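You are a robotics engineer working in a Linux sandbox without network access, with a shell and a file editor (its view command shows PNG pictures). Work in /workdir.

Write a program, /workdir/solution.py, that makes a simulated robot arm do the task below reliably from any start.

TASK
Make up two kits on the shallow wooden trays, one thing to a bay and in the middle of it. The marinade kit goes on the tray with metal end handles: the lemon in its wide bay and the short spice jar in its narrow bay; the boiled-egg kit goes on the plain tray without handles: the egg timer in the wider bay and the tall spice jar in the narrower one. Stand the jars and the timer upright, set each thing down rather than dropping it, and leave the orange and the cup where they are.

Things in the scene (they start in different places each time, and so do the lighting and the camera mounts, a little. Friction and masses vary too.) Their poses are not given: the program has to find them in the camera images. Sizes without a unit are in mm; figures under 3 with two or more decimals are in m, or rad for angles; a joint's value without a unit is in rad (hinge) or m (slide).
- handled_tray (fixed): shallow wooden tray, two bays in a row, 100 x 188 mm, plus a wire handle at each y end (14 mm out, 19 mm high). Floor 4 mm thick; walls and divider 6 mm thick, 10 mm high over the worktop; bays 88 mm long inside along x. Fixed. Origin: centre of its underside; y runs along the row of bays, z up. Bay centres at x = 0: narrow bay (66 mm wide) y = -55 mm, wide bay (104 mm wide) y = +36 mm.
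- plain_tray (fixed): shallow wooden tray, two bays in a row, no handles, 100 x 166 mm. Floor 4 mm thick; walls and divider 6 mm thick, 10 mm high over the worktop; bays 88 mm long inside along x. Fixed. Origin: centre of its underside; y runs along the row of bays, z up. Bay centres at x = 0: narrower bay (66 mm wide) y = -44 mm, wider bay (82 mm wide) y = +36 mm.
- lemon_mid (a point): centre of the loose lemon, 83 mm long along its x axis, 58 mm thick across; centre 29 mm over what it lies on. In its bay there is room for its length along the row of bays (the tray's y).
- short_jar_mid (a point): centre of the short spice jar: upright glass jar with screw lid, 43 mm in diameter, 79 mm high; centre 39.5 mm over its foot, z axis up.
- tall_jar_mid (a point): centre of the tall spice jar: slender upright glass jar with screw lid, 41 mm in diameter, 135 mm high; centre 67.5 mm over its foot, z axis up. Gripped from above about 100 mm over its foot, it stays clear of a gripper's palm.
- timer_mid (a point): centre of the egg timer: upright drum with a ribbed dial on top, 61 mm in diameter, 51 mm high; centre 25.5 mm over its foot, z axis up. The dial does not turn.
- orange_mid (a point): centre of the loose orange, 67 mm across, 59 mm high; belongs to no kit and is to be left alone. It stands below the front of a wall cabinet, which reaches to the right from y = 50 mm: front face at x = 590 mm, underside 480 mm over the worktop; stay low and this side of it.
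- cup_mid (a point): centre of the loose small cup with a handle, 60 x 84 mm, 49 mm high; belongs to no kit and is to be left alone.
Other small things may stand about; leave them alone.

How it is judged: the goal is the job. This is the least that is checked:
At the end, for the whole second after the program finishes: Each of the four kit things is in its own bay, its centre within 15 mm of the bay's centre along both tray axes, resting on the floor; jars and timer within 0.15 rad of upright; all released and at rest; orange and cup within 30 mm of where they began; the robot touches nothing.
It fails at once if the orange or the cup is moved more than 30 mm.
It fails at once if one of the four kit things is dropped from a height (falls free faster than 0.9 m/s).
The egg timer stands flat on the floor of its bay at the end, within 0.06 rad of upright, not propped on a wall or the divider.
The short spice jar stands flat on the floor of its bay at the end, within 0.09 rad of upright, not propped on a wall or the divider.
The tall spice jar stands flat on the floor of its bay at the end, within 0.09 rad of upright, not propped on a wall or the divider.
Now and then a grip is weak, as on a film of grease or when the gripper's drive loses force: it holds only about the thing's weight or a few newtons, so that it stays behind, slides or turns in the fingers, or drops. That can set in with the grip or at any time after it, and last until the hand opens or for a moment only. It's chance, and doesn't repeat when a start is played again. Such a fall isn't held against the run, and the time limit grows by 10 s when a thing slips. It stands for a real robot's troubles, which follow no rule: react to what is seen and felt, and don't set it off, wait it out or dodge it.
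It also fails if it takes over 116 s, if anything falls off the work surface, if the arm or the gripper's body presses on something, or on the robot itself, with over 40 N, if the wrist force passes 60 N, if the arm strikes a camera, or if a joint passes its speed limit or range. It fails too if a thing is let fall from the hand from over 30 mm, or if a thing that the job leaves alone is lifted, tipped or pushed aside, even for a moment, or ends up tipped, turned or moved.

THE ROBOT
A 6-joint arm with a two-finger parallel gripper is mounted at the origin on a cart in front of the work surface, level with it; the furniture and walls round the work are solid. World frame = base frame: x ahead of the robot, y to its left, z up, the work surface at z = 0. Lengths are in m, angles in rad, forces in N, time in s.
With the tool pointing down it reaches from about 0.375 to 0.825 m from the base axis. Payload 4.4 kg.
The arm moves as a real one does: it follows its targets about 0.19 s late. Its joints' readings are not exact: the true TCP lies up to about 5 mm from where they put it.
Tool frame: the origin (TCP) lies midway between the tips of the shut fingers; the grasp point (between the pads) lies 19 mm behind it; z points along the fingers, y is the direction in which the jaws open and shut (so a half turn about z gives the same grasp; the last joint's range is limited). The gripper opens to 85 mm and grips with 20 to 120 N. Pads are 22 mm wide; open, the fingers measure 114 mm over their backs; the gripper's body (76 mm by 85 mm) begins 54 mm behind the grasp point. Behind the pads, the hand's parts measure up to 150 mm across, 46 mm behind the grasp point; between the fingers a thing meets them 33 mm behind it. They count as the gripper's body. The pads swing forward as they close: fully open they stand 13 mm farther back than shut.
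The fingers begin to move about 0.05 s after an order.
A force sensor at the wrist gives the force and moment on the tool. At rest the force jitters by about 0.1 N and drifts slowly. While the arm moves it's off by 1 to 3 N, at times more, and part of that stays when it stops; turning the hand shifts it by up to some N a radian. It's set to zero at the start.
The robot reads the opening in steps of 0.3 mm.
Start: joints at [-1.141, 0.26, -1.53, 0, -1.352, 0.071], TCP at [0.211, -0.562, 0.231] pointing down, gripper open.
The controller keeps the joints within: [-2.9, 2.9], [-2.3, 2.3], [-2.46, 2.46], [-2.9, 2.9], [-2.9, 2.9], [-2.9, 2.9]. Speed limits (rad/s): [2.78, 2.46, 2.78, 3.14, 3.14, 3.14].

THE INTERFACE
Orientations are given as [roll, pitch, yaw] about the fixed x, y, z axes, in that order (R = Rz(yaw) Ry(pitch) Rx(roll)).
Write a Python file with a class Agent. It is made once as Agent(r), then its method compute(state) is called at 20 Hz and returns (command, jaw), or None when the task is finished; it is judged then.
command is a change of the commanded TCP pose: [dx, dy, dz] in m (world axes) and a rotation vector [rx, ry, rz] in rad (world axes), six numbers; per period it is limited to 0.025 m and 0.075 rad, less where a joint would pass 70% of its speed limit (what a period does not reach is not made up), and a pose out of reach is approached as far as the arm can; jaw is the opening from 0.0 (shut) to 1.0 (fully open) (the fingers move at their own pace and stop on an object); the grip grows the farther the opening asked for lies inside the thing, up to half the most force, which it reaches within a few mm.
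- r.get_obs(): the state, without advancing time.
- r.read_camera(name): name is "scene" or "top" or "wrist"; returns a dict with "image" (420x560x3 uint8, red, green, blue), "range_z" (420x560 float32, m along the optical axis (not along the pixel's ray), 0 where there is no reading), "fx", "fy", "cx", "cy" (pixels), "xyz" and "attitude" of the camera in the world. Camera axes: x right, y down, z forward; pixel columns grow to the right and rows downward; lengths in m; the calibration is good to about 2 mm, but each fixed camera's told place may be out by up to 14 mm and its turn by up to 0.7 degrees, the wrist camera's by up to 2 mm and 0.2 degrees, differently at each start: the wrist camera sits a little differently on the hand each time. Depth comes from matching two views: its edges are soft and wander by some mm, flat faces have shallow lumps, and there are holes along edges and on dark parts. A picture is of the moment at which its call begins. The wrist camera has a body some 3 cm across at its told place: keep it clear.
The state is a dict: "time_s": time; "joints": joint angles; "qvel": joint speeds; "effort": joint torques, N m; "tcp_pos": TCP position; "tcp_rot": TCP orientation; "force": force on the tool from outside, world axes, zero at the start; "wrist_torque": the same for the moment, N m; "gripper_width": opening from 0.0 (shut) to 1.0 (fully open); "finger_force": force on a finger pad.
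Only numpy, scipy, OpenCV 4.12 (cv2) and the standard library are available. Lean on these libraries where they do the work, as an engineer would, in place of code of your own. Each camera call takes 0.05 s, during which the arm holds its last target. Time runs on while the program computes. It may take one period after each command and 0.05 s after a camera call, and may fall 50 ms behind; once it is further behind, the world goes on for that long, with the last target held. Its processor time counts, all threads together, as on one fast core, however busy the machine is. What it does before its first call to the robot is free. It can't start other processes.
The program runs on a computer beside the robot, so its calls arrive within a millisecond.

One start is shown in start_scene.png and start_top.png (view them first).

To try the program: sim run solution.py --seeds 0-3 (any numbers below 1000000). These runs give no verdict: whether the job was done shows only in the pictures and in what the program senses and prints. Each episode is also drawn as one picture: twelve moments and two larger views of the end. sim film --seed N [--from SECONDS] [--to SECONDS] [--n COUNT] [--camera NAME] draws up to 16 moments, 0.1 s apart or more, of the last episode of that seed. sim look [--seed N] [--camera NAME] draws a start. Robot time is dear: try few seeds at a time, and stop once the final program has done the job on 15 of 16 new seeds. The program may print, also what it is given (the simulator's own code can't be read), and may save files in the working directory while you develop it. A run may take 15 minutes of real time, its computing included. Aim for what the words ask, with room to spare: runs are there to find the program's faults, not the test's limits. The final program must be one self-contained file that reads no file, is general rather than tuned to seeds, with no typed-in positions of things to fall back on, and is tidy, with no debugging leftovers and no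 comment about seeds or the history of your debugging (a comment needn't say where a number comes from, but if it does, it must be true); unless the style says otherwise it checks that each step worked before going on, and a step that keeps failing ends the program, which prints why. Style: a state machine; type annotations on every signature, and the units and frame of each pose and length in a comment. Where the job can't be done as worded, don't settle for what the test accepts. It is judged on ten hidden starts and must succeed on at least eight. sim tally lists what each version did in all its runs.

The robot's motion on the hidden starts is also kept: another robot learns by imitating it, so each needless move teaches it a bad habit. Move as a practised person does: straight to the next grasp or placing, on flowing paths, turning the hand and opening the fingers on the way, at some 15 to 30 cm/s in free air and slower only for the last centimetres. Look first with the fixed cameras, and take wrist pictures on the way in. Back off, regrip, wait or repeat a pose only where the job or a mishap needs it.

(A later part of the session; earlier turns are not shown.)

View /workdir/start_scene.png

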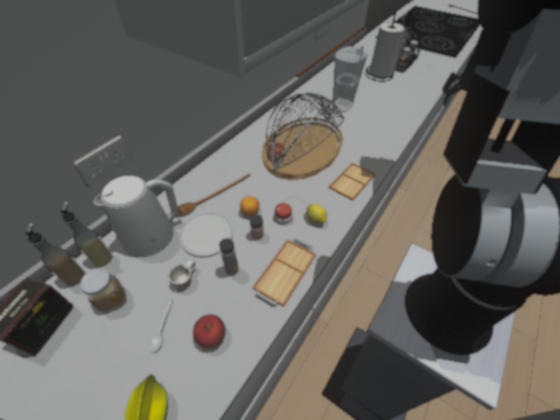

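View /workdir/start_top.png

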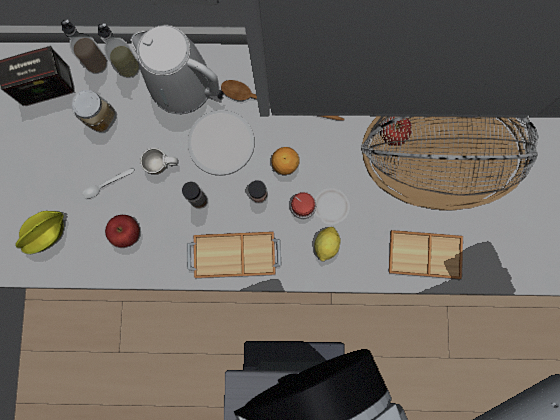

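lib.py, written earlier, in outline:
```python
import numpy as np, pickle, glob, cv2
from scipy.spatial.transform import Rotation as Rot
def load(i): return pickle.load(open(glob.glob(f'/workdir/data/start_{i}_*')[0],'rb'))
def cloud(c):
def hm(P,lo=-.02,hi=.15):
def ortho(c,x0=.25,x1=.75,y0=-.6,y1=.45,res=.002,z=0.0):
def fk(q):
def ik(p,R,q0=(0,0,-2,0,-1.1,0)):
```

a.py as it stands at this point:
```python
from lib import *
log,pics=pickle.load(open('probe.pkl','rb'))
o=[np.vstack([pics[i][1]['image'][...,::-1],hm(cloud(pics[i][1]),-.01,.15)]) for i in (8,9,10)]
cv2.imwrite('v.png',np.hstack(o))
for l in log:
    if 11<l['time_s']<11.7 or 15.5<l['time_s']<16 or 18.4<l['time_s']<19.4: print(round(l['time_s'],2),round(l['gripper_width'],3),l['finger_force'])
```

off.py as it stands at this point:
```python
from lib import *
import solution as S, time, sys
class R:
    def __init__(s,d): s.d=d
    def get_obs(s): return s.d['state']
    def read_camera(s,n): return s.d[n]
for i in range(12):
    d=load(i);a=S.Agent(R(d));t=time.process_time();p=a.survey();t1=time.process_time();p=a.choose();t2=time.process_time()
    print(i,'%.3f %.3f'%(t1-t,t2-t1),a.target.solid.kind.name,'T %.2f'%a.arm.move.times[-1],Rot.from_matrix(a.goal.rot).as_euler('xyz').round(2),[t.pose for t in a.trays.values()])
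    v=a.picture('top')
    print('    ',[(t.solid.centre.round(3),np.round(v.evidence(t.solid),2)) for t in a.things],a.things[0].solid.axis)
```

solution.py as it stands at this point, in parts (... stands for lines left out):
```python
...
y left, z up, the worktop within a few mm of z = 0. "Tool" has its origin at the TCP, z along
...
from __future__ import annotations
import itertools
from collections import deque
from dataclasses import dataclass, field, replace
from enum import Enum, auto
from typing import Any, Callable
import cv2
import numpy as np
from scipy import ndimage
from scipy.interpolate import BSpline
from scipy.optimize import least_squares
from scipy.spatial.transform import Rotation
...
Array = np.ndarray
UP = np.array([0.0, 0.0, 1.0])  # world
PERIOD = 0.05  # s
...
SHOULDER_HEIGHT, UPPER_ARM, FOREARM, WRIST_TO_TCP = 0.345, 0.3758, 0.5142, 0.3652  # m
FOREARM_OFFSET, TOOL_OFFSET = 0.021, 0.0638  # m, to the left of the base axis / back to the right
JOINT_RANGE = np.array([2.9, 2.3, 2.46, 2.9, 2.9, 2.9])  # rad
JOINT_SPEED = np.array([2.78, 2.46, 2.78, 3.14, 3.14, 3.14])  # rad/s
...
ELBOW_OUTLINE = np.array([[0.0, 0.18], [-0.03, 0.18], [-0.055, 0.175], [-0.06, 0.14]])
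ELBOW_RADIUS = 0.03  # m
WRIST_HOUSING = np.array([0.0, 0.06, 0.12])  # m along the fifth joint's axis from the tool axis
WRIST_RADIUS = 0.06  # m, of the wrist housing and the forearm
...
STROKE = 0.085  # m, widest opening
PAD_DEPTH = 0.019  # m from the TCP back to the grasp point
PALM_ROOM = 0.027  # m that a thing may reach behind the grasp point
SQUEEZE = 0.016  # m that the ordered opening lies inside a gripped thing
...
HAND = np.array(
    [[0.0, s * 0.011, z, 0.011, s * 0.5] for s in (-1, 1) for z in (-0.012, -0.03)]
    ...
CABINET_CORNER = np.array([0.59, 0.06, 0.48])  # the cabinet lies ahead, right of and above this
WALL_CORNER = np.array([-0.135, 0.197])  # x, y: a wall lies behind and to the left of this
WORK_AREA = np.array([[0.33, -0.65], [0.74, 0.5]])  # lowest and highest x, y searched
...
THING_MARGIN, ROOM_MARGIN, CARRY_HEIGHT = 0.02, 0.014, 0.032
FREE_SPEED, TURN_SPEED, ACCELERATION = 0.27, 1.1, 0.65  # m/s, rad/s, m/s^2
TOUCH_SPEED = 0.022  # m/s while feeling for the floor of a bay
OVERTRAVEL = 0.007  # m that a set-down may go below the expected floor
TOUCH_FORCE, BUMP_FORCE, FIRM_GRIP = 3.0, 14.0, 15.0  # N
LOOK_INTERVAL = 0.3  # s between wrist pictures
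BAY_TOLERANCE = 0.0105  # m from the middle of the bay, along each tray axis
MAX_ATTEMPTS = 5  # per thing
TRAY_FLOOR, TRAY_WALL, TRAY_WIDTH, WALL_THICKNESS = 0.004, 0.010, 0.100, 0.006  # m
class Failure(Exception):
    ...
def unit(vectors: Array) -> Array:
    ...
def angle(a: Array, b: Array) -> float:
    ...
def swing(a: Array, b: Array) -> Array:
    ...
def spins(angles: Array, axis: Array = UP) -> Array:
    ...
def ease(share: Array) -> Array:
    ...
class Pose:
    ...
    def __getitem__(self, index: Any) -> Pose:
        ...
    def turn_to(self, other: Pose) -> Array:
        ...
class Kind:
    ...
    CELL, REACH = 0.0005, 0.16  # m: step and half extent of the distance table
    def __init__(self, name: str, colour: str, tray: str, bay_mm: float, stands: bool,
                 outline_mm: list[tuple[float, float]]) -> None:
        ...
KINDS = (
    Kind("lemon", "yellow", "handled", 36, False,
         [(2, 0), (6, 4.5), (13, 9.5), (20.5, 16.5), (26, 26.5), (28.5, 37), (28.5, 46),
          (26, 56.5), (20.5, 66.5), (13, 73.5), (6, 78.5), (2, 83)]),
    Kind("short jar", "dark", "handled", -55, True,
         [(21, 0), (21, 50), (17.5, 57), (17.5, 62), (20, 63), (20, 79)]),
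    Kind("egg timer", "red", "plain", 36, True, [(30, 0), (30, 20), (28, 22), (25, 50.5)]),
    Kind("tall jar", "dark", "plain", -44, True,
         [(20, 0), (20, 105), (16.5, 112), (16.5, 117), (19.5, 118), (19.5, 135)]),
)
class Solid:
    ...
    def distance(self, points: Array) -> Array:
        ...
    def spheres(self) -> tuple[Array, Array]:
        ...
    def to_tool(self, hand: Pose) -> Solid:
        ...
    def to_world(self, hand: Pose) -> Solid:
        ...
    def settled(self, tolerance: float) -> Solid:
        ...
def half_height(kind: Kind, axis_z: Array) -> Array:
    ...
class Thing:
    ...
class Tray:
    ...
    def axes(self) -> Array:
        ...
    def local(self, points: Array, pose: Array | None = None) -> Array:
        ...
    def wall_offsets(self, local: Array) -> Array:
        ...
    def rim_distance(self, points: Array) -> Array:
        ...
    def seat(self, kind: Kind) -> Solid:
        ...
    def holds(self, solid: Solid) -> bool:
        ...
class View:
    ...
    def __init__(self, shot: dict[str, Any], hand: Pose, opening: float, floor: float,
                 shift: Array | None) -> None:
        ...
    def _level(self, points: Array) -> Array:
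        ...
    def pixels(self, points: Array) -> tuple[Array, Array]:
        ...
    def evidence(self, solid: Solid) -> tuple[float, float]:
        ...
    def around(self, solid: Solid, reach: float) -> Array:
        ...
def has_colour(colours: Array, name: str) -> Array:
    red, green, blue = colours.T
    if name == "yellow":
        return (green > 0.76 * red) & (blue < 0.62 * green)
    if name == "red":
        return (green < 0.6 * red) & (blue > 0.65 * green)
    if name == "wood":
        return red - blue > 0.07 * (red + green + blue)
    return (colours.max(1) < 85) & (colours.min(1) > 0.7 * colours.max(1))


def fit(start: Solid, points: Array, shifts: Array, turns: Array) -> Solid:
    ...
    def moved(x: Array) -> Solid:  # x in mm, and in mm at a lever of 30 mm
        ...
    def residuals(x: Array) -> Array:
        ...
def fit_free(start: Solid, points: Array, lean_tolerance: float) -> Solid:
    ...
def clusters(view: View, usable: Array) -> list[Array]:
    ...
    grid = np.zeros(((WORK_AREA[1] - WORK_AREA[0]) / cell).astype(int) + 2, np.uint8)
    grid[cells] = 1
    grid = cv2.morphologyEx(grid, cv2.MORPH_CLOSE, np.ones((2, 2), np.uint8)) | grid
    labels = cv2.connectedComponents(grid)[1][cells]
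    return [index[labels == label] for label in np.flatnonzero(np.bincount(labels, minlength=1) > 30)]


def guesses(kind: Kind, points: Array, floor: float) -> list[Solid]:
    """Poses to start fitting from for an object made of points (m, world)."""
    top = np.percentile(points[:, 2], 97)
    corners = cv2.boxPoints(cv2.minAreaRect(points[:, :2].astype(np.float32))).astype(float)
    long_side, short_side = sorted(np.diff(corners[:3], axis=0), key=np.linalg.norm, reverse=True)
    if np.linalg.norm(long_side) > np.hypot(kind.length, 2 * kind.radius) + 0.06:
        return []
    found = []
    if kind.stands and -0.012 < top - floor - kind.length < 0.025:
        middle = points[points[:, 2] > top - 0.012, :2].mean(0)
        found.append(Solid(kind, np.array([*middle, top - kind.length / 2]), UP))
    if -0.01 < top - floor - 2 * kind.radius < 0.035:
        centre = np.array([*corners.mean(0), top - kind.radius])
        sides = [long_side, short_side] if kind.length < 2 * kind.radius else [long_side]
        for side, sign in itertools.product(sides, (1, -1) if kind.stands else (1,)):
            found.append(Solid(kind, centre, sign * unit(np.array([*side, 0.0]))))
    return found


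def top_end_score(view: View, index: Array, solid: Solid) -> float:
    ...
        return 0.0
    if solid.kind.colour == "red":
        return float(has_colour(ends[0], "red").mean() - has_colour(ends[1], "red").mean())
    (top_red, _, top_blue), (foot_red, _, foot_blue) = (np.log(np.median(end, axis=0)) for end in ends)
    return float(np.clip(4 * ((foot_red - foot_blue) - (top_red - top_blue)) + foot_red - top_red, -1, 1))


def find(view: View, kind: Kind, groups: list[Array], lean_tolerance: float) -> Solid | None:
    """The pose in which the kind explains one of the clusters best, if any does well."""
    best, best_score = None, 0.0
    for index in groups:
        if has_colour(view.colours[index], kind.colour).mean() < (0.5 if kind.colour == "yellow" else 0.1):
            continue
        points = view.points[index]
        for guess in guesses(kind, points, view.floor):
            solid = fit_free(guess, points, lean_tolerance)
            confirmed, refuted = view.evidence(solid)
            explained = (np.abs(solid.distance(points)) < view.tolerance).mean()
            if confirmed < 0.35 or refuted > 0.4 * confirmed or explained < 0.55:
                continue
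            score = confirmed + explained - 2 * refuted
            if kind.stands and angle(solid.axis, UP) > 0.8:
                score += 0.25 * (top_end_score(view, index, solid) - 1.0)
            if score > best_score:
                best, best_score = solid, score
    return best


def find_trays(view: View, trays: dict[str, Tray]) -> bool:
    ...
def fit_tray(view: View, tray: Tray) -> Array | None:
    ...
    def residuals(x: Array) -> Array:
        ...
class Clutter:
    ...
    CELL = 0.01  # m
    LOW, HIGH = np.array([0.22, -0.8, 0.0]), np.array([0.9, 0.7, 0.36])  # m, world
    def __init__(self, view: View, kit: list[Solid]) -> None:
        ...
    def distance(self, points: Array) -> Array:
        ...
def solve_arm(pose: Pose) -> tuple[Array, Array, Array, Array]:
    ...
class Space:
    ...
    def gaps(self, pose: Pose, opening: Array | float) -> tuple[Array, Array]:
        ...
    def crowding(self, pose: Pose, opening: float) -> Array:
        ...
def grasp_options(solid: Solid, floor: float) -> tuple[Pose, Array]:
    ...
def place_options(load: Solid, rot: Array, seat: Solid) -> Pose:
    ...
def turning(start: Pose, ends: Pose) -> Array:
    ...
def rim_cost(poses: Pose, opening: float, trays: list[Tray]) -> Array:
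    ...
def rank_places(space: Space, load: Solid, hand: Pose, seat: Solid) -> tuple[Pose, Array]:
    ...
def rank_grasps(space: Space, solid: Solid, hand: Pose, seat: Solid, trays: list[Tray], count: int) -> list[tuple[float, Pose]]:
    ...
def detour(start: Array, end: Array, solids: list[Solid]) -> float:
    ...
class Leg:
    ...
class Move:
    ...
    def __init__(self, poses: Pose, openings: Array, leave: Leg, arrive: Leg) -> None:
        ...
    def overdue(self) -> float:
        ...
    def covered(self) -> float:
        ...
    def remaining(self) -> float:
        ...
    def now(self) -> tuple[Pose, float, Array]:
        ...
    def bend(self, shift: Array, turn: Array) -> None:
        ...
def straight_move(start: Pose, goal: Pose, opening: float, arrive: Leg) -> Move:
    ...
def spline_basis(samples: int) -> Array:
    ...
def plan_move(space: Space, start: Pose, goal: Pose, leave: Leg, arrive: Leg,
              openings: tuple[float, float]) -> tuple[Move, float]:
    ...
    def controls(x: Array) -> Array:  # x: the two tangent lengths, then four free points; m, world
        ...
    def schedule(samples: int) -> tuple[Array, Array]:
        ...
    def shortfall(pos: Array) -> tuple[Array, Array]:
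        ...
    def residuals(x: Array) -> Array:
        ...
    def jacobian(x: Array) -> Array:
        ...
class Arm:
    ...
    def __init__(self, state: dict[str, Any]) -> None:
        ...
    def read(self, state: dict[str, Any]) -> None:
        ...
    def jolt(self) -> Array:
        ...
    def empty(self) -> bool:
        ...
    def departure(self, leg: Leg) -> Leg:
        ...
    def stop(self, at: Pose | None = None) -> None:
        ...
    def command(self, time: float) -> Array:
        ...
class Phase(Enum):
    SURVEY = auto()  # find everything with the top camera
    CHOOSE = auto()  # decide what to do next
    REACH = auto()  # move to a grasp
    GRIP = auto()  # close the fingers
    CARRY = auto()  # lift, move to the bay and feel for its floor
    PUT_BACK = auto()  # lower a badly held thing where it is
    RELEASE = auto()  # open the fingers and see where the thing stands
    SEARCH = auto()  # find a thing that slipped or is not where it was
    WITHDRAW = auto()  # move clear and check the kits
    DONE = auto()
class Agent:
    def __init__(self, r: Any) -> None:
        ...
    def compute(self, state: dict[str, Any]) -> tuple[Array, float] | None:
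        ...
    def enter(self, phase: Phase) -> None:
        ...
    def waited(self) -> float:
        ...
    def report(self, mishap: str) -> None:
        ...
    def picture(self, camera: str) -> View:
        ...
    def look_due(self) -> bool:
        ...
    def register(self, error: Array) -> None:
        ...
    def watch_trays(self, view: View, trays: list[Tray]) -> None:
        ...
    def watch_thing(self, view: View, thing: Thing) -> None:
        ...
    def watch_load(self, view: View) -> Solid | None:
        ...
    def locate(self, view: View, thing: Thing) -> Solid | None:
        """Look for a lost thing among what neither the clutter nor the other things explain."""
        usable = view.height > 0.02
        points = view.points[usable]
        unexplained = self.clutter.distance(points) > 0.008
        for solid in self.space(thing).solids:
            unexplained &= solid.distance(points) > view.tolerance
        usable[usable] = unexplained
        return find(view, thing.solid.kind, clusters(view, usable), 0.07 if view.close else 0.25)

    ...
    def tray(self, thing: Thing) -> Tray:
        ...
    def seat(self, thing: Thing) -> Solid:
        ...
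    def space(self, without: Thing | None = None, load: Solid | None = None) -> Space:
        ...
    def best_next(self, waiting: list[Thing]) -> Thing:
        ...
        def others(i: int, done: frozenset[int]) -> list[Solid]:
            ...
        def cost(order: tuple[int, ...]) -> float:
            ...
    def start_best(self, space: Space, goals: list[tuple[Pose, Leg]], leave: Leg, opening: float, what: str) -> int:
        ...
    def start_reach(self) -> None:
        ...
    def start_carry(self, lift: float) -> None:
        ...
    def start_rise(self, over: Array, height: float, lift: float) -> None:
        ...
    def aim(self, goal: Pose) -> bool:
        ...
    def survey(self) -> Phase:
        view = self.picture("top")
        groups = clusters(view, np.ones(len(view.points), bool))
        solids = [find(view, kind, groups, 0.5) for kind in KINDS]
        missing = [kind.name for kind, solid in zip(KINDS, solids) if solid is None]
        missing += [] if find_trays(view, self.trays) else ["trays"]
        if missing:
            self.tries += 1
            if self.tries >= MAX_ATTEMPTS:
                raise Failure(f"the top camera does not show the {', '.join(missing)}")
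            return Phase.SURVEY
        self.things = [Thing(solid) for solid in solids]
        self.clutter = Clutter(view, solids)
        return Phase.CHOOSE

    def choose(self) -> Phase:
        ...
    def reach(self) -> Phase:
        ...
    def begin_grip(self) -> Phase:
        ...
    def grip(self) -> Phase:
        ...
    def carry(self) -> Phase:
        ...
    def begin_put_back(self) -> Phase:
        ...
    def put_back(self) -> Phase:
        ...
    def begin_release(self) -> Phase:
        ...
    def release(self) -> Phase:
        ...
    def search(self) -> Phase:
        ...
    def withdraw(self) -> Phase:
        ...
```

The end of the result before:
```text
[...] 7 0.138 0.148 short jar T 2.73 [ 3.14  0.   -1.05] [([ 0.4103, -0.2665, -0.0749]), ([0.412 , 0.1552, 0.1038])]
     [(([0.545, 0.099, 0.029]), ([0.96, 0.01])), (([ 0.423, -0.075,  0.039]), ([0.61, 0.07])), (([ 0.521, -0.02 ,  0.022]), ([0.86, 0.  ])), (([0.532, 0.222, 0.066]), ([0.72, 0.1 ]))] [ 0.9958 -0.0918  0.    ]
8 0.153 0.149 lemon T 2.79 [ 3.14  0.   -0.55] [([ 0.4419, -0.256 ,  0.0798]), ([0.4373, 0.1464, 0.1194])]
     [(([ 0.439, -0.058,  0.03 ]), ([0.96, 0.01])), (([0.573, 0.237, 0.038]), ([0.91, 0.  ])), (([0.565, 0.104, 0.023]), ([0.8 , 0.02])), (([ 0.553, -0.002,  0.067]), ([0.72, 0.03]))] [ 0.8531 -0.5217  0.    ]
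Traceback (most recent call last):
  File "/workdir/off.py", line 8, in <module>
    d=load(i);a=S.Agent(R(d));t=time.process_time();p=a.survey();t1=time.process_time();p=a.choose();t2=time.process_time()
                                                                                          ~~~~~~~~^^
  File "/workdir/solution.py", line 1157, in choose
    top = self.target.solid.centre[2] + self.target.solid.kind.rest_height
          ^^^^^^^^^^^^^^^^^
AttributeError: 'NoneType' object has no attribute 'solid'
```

```bash
cd /workdir; wc solution.py; cat > a.py <<'E'
from lib import *
import solution as S
exec(open('off.py').read().split('for i in')[0])
d=load(9);a=S.Agent(R(d));v=a.picture('top');g=S.clusters(v,np.ones(len(v.points),bool))
print(S.find_trays(v,a.trays),v.white)
for k in S.KINDS:
  for ix in g:
    if S.has_colour(v.colours[ix],k.colour).mean()<.1: continue
    for gu in S.guesses(k,v.points[ix],0):
        s=S.fit_free(gu,v.points[ix],.5);print(k.name,gu.centre,s.centre,s.axis,v.evidence(s),(abs(s.distance(v.points[ix]))<.01).mean(),len(ix))
E
python3 a.py
```

```text
 1321  8236 68782 solution.py
False [1.0461 1.0033 0.9482]
lemon [ 0.4314 -0.0774  0.0287] [ 0.4293 -0.0792  0.0285] [ 0.9413 -0.3375  0.    ] (np.float64(0.9635036496350365), np.float64(0.0)) 1.0 604
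lemon [0.6388 0.0045 0.0278] [0.6406 0.0037 0.0294] [ 0.9795 -0.2016  0.    ] (np.float64(0.937984496124031), np.float64(0.031007751937984496)) 1.0 565
short jar [ 0.52   -0.0181  0.0423] [ 0.5217 -0.022   0.0397] [0. 0. 1.] (np.float64(0.6571428571428571), np.float64(0.14285714285714285)) 1.0 246
short jar [0.6329 0.3232 0.0252] [0.634  0.3156 0.0314] [ 0.4756 -0.8795 -0.0185] (np.float64(0.16058394160583941), np.float64(0.6715328467153284)) 0.9285714285714286 364
short jar [0.6329 0.3232 0.0252] [0.6345 0.3164 0.0303] [-0.4644  0.879   0.1079] (np.float64(0.18382352941176472), np.float64(0.7058823529411765)) 0.9065934065934066 364
egg timer [0.4623 0.3893 0.0435] [0.4586 0.3875 0.0417] [0. 0. 1.] (np.float64(0.75), np.float64(0.0)) 0.9711981566820277 868
egg timer [0.4617 0.3897 0.0387] [0.4637 0.3888 0.0416] [0.8842 0.4512 0.1208] (np.float64(0.984251968503937), np.float64(0.0)) 0.9619815668202765 868
egg timer [0.4617 0.3897 0.0387] [0.4589 0.3846 0.0419] [-0.8993 -0.3854  0.2066] (np.float64(0.9767441860465116), np.float64(0.0)) 0.9619815668202765 868
egg timer [0.4617 0.3897 0.0387] [0.4609 0.385  0.0419] [ 0.5008 -0.8531  0.1466] (np.float64(0.9777777777777777), np.float64(0.0)) 0.9688940092165899 868
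egg timer [0.4617 0.3897 0.0387] [0.4571 0.3904 0.0418] [-0.6314  0.76    0.1539] (np.float64(0.9769230769230769), np.float64(0.007692307692307693)) 0.9631336405529954 868
egg timer [0.5399 0.2087 0.0259] [0.5445 0.2113 0.0232] [0. 0. 1.] (np.float64(0.75), np.float64(0.08928571428571429)) 1.0 431
egg timer [0.5399 0.209  0.0212] [0.5436 0.2091 0.0219] [ 0.5669 -0.8017  0.1895] (np.float64(0.7313432835820896), np.float64(0.13432835820895522)) 1.0 431
egg timer [0.5399 0.209  0.0212] [0.5421 0.2125 0.0217] [-0.4877  0.8543  0.1799] (np.float64(0.765625), np.float64(0.125)) 1.0 431
egg timer [0.5399 0.209  0.0212] [0.5457 0.2123 0.0215] [ 0.8527  0.5137 -0.0954] (np.float64(0.7181818181818181), np.float64(0.20909090909090908)) 1.0 431
egg timer [0.5399 0.209  0.0212] [0.5435 0.2105 0.0228] [-0.9129 -0.3089  0.2668] (np.float64(0.7320574162679426), np.float64(0.16267942583732056)) 1.0 431
tall jar [0.5459 0.0936 0.0693] [0.5479 0.0954 0.0671] [0. 0. 1.] (np.float64(0.7681159420289855), np.float64(0.0)) 1.0 265
tall jar [0.6329 0.3232 0.0262] [0.634  0.3245 0.024 ] [ 0.3338 -0.9134  0.233 ] (np.float64(0.19831223628691982), np.float64(0.6371308016877637)) 0.8489010989010989 364
tall jar [0.6329 0.3232 0.0262] [0.6389 0.3114 0.0287] [-0.3986  0.8964 -0.194 ] (np.float64(0.17647058823529413), np.float64(0.7016806722689075)) 0.8543956043956044 364
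```

```bash
cd /workdir; cat > a.py <<'E'
from lib import *
import solution as S
exec(open('off.py').read().split('for i in')[0])
o=[]
for i in range(12):
    d=load(i);a=S.Agent(R(d));v=a.picture('top');g=S.clusters(v,np.ones(len(v.points),bool))
    print(i,[(v.points[ix].mean(0).round(2)[:2],round(S.has_colour(v.colours[ix],'yellow').mean(),2),round(np.median(v.colours[ix,1]/v.colours[ix,0]),2),round(np.median(v.colours[ix,2]/v.colours[ix,1]),2)) for ix in g if np.median(v.colours[ix,2]/v.colours[ix,1])<.7 and v.points[ix,1].mean()>-.12])
    im=ortho(d['top'])[...,::-1]/v.white+1
    w=((im[...,0]+im[...,1])/2-im[...,2])/im.sum(-1)
    o.append(cv2.applyColorMap((w*1000).clip(0,255).astype('uint8'),cv2.COLORMAP_TURBO))
cv2.imwrite('v.png',np.vstack([np.hstack(o[k*3:k*3+3]) for k in range(4)]))
E
python3 a.py | sed 's/array//g;s/np.float..//g'
```

View /workdir/v.png

```text
0 [(([ 0.53, -0.02]), (0.97), (0.92), (0.47)), (([0.63, 0.01]), (0.0), (0.68), (0.49))]
1 [(([ 0.45, -0.06]), (0.98), (0.92), (0.47)), (([0.66, 0.03]), (0.0), (0.69), (0.48))]
2 [(([ 0.54, -0.03]), (0.97), (0.92), (0.46)), (([0.64, 0.02]), (0.02), (0.69), (0.48))]
3 [(([ 0.43, -0.07]), (0.97), (0.92), (0.46)), (([0.64, 0.02]), (0.0), (0.68), (0.47))]
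4 [(([0.54, 0.23]), (0.99), (0.96), (0.46)), (([0.63, 0.02]), (0.36), (0.72), (0.47))]
5 [(([0.56, 0.22]), (0.96), (0.95), (0.46)), (([0.64, 0.03]), (0.35), (0.74), (0.46))]
6 [(([ 0.41, -0.07]), (0.96), (0.95), (0.54)), (([0.62, 0.03]), (0.28), (0.75), (0.59))]
7 [(([0.54, 0.1 ]), (0.94), (0.92), (0.45)), (([0.63, 0.03]), (0.14), (0.68), (0.45))]
8 [(([ 0.44, -0.06]), (0.95), (0.94), (0.46)), (([0.65, 0.02]), (0.24), (0.7), (0.47))]
9 [(([ 0.43, -0.08]), (0.99), (0.96), (0.47)), (([0.64, 0.  ]), (0.37), (0.74), (0.48))]
10 [(([0.55, 0.08]), (0.98), (0.93), (0.53)), (([0.63, 0.01]), (0.01), (0.71), (0.55))]
11 [(([ 0.52, -0.03]), (0.97), (0.92), (0.46)), (([0.62, 0.03]), (0.0), (0.69), (0.47))]
```

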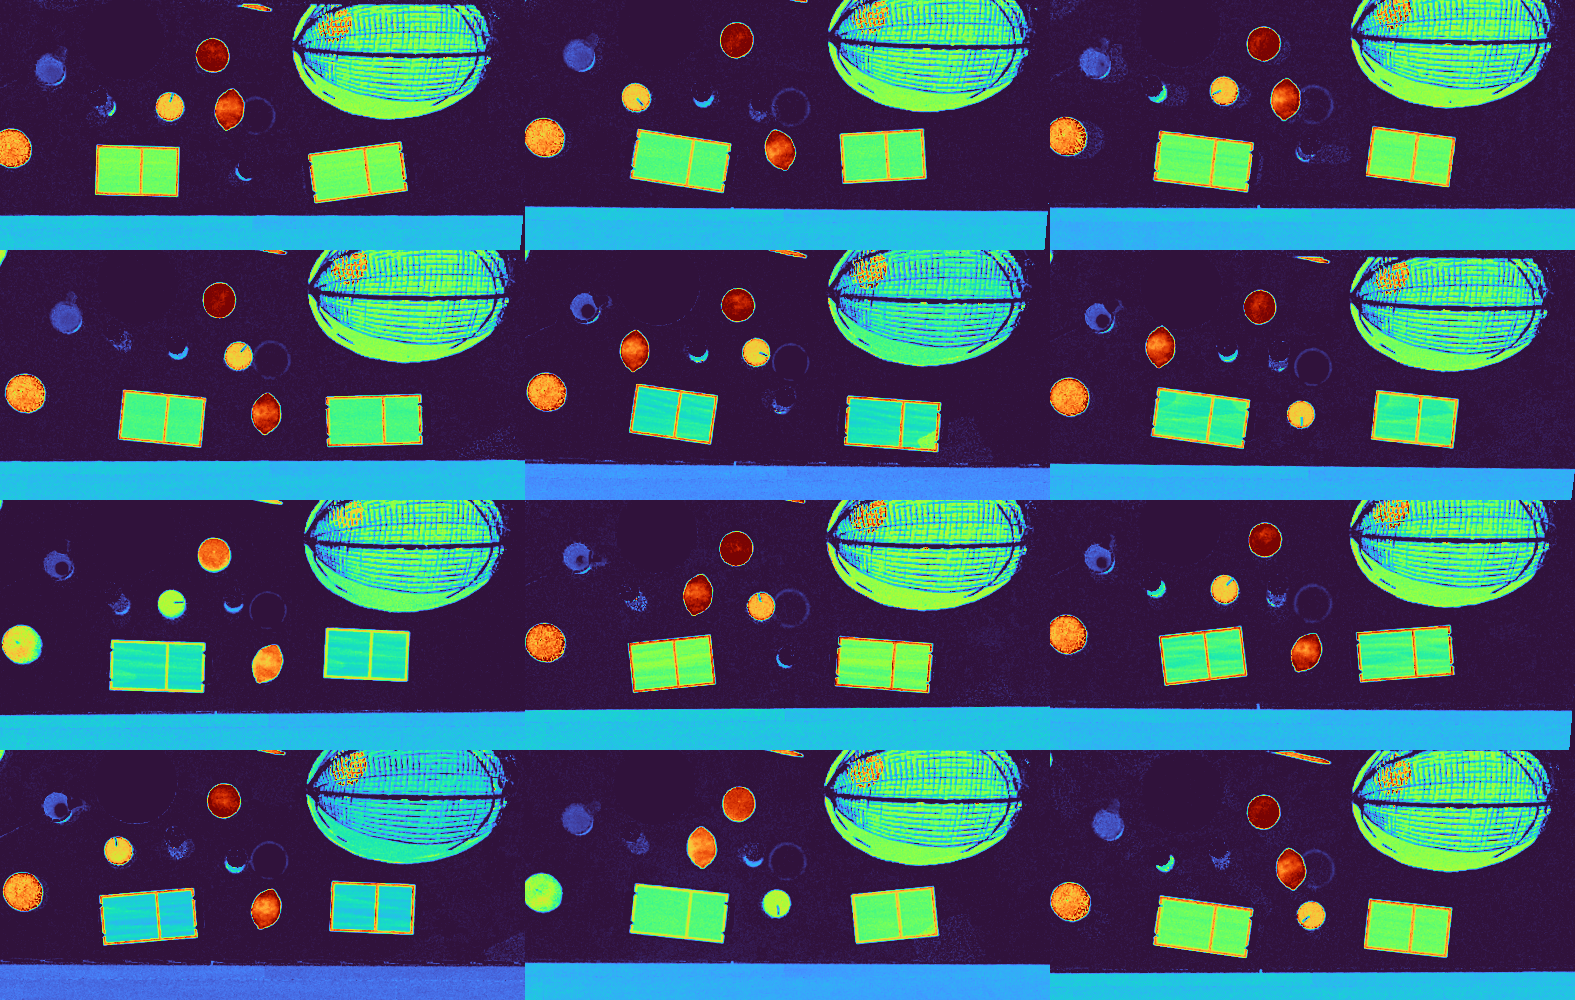

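```bash
cd /workdir; python3 - <<'E'
s=open('solution.py').read()
def rep(a,b):
    global s
    assert s.count(a)==1,a
    s=s.replace(a,b)
rep("(green > 0.76 * red) & (blue < 0.62 * green)","(green > 0.83 * red) & (blue < 0.72 * green)")
rep("red - blue > 0.07 * (red + green + blue)","(red + green) / 2 - blue > 0.04 * (red + green + blue)")
rep('''def guesses(kind: Kind, points: Array, floor: float) -> list[Solid]:''','''def guesses(kind: Kind, points: Array, floor: float, fallen: bool) -> list[Solid]:''')
rep('''    if kind.stands and -0.012 < top - floor - kind.length < 0.025:''','''    if kind.stands and -0.012 < top - floor - kind.length < (0.025 if fallen else 0.012):''')
rep('''    if -0.01 < top - floor - 2 * kind.radius < 0.035:''','''    if (fallen or not kind.stands) and -0.01 < top - floor - 2 * kind.radius < 0.035:''')
rep('''def find(view: View, kind: Kind, groups: list[Array], lean_tolerance: float) -> Solid | None:
    """The pose in which the kind explains one of the clusters best, if any does well."""
''','''def find(view: View, kind: Kind, groups: list[Array], fallen: bool) -> Solid | None:
    """The pose in which the kind explains one of the clusters best, if any does well.

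    Unless it may have fallen, it is taken to rest on the worktop in its usual way.
    """
    lean_tolerance = np.pi if not fallen else 0.07 if view.close else 0.25  # rad
''')
rep("guesses(kind, points, view.floor)","guesses(kind, points, view.floor, fallen)")
rep("refuted > 0.4 * confirmed or explained","refuted > (0.3 if view.close else 0.6) * confirmed or explained")
rep("clusters(view, usable), 0.07 if view.close else 0.25)","clusters(view, usable), fallen=True)")
rep("find(view, kind, groups, 0.5)","find(view, kind, groups, fallen=False)")
open('solution.py','w').write(s)
E
OMP_NUM_THREADS=1 python3 off.py | sed 's/array//g' | tail -6
cat > harness.py <<'E'

import pickle as _pk, time as _tm
np.set_printoptions(precision=4,suppress=True,linewidth=170)
class _Rec:
    def __init__(s,r): s.r=r; s.pics=[]
    def get_obs(s): return s.r.get_obs()
    def read_camera(s,n):
        o=s.r.get_obs(); c=s.r.read_camera(n); s.pics.append((n,o,c)); return c
_Base=Agent
class Agent(_Base):
    def __init__(s,r):
        s.rec=_Rec(r); super().__init__(s.rec); s.tag=None
    def enter(s,p):
        if p is not s.phase and p is not Phase.CHOOSE:
            t=s.target
            extra=''
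            if t: extra=f"{t.solid.kind.name} c={t.solid.centre} ax={t.solid.axis.round(2)} tcp={s.arm.pose.pos} yaw={Rotation.from_matrix(s.arm.pose.rot).as_euler('xyz').round(2)} w={s.arm.opening:.4f} ff={s.arm.grip_force:.0f}"
            print(f'{s.arm.time:.2f} {p.name} {extra}')
        if p is Phase.CHOOSE and s.phase is Phase.RELEASE or p is Phase.DONE:
            for t in ([s.target] if p is Phase.CHOOSE else s.things):
                print('     ->',t.solid.kind.name,'err',(t.solid.centre-s.seat(t).centre)*1000,'axis',t.solid.axis,t.placed,t.lost)
        super().enter(p)
    def compute(s,st):
        if s.tag is None:
            s.tag=f"/workdir/logs/{_tm.time_ns()}.pkl"; s.f=open(s.tag,'wb'); print(s.tag)
        t0=_tm.process_time(); c=super().compute(st); dt=_tm.process_time()-t0
        d=dict(st); d.update(phase=s.phase.name,cmd=s.arm.ordered.pos,jaw=s.arm.jaw,dt=dt,goal=s.goal.pos,floor=s.floor,pics=s.rec.pics,
          things=[(t.solid.centre,t.solid.axis,t.refined,t.lost,t.placed) for t in s.things],trays=[(t.pose,t.base,t.refined) for t in s.trays.values()],
          target=s.things.index(s.target) if s.target and False else (s.target.solid.kind.name if s.target else None),load=(s.load.centre,s.load.axis) if s.load else None)
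        s.rec.pics=[]; _pk.dump(d,s.f); s.f.flush()
        return c
E
mkdir -p logs; cat > go.sh <<'E'
cat solution.py harness.py > dev.py; sim run dev.py --seeds $1
E
sh go.sh 0-1
```

```text
9 0.108 0.154 lemon T 2.70 [ 3.14  0.   -0.34] [([0.4188, 0.1536, 0.082 ]), ([ 0.4358, -0.2902, -0.0363])]
     [(([ 0.429, -0.079,  0.028]), ([0.96, 0.  ])), (([ 0.522, -0.022,  0.04 ]), ([0.66, 0.14])), (([0.544, 0.211, 0.023]), ([0.75, 0.09])), (([0.548, 0.095, 0.067]), ([0.77, 0.  ]))] [ 0.9413 -0.3375  0.    ]
10 0.113 0.157 egg timer T 2.80 [ 3.14  0.   -0.79] [([ 0.4277,  0.1282, -0.1092]), ([ 0.4248, -0.303 ,  0.0977])]
     [(([0.554, 0.082, 0.03 ]), ([0.97, 0.01])), (([ 0.541, -0.022,  0.038]), ([0.73, 0.09])), (([ 0.445, -0.065,  0.023]), ([0.88, 0.02])), (([0.562, 0.209, 0.066]), ([0.78, 0.09]))] [0.9578 0.2875 0.    ]
11 0.104 0.173 egg timer T 2.78 [ 3.14  0.   -0.52] [([ 0.4081,  0.146 , -0.1371]), ([ 0.4052, -0.2621, -0.1107])]
     [(([ 0.52 , -0.03 ,  0.029]), ([0.96, 0.  ])), (([0.536, 0.221, 0.038]), ([0.76, 0.03])), (([ 0.428, -0.069,  0.023]), ([0.88, 0.  ])), (([0.54 , 0.111, 0.067]), ([0.77, 0.  ]))] [0.969 0.247 0.   ]
seed 0: stopped at 5.03 s: the force at the wrist passed 60 N (5.03 s, 0.27 s of it while the program computed)
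  peaks (forces smoothed over 0.04 s; joint_speed as a share of its limit): {'wrist_N': 62.25, 'joint_speed': 0.22}
  printed:
    /workdir/logs/1799222390506692717.pkl
    0.00 REACH tall jar c=[ 0.5285 -0.0111  0.0654] ax=[0. 0. 1.] tcp=[ 0.2106 -0.5615  0.2307] yaw=[-3.14  0.   -1.21] w=0.0851 ff=0
    3.62 GRIP tall jar c=[ 0.5169 -0.0158  0.0702] ax=[0. 0. 1.] tcp=[ 0.5162 -0.0159  0.094 ] yaw=[ 3.14  0.   -1.05] w=0.0720 ff=0
    3.92 CARRY tall jar c=[ 0.5169 -0.0158  0.0702] ax=[0. 0. 1.] tcp=[ 0.5177 -0.0158  0.0931] yaw=[-3.14 -0.   -1.05] w=0.0397 ff=59
    4.3 s: the tall jar met something.
    4.27 PUT_BACK tall jar c=[ 0.5169 -0.0158  0.0702] ax=[0. 0. 1.] tcp=[ 0.5142 -0.016   0.0957] yaw=[ 3.14  0.   -1.05] w=0.0397 ff=60
    5.02 RELEASE tall jar c=[ 0.5152 -0.0161  0.0699] ax=[0. 0. 1.] tcp=[ 0.5156 -0.0165  0.0928] yaw=[ 3.14  0.   -1.05] w=0.0397 ff=68
seed 1: stopped at 7.77 s: the force at the wrist passed 60 N (7.77 s, 0.33 s of it while the program computed)
  peaks (forces smoothed over 0.04 s; joint_speed as a share of its limit): {'wrist_N': 62.63, 'joint_speed': 0.24}
  printed:
    /workdir/logs/1799222390465683636.pkl
    0.00 REACH short jar c=[ 0.4159 -0.0493  0.0373] ax=[0. 0. 1.] tcp=[ 0.2106 -0.5615  0.2307] yaw=[ 3.14  0.   -1.21] w=0.0851 ff=0
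    3.30 GRIP short jar c=[ 0.416  -0.0576  0.0373] ax=[0. 0. 1.] tcp=[ 0.4158 -0.0574  0.0335] yaw=[-3.14 -0.   -1.05] w=0.0741 ff=0
    3.60 CARRY short jar c=[ 0.416  -0.0576  0.0373] ax=[0. 0. 1.] tcp=[ 0.4168 -0.0575  0.0325] yaw=[-3.14 -0.   -1.05] w=0.0418 ff=56
    4.0 s: the short jar met something.
    3.95 PUT_BACK short jar c=[ 0.416  -0.0576  0.0373] ax=[0. 0. 1.] tcp=[ 0.4136 -0.0573  0.036 ] yaw=[ 3.14  0.   -1.05] w=0.0418 ff=61
    4.90 RELEASE short jar c=[ 0.4169 -0.0576  0.0374] ax=[-0. -0.  1.] tcp=[ 0.417  -0.0579  0.0326] yaw=[-3.14 -0.   -1.05] w=0.0418 ff=62
         -> short jar err [ -4.0593 282.636   -9.7068] axis [-0.0002 -0.0002  1.    ] False True
    5.15 SEARCH short jar c=[ 0.4169 -0.0576  0.0374] ax=[-0. -0.  1.] tcp=[ 0.4162 -0.0578  0.0319] yaw=[ 3.14 -0.   -1.05] w=0.0690 ff=0
    5.80 REACH short jar c=[ 0.4183 -0.0598  0.0414] ax=[0. 0. 1.] tcp=[ 0.414  -0.0578  0.0334] yaw=[ 3.14  0.   -1.05] w=0.0741 ff=0
    6.38 GRIP short jar c=[ 0.4183 -0.0598  0.0414] ax=[0. 0. 1.] tcp=[ 0.415  -0.0587  0.0344] yaw=[ 3.14  0.   -1.05] w=0.0741 ff=0
    6.67 CARRY short jar c=[ 0.4183 -0.0598  0.0414] ax=[0. 0. 1.] tcp=[ 0.4185 -0.0601  0.0359] yaw=[-3.14 -0.   -1.05] w=0.0418 ff=57
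    7.0 s: the short jar met something.
    7.03 PUT_BACK short jar c=[ 0.4183 -0.0598  0.0414] ax=[0. 0. 1.] tcp=[ 0.4136 -0.0599  0.0399] yaw=[ 3.13  0.01 -1.05] w=0.0415 ff=61
    7.72 RELEASE short jar c=[ 0.4151 -0.0598  0.0415] ax=[ 0.01 -0.    1.  ] tcp=[ 0.4152 -0.06    0.0361] yaw=[ 3.13  0.01 -1.05] w=0.0418 ff=65
seed 0 drawn, picture: /workdir/pics/film_16_0.png
seed 1 drawn, picture: /workdir/pics/film_16_1.png
2 run
```

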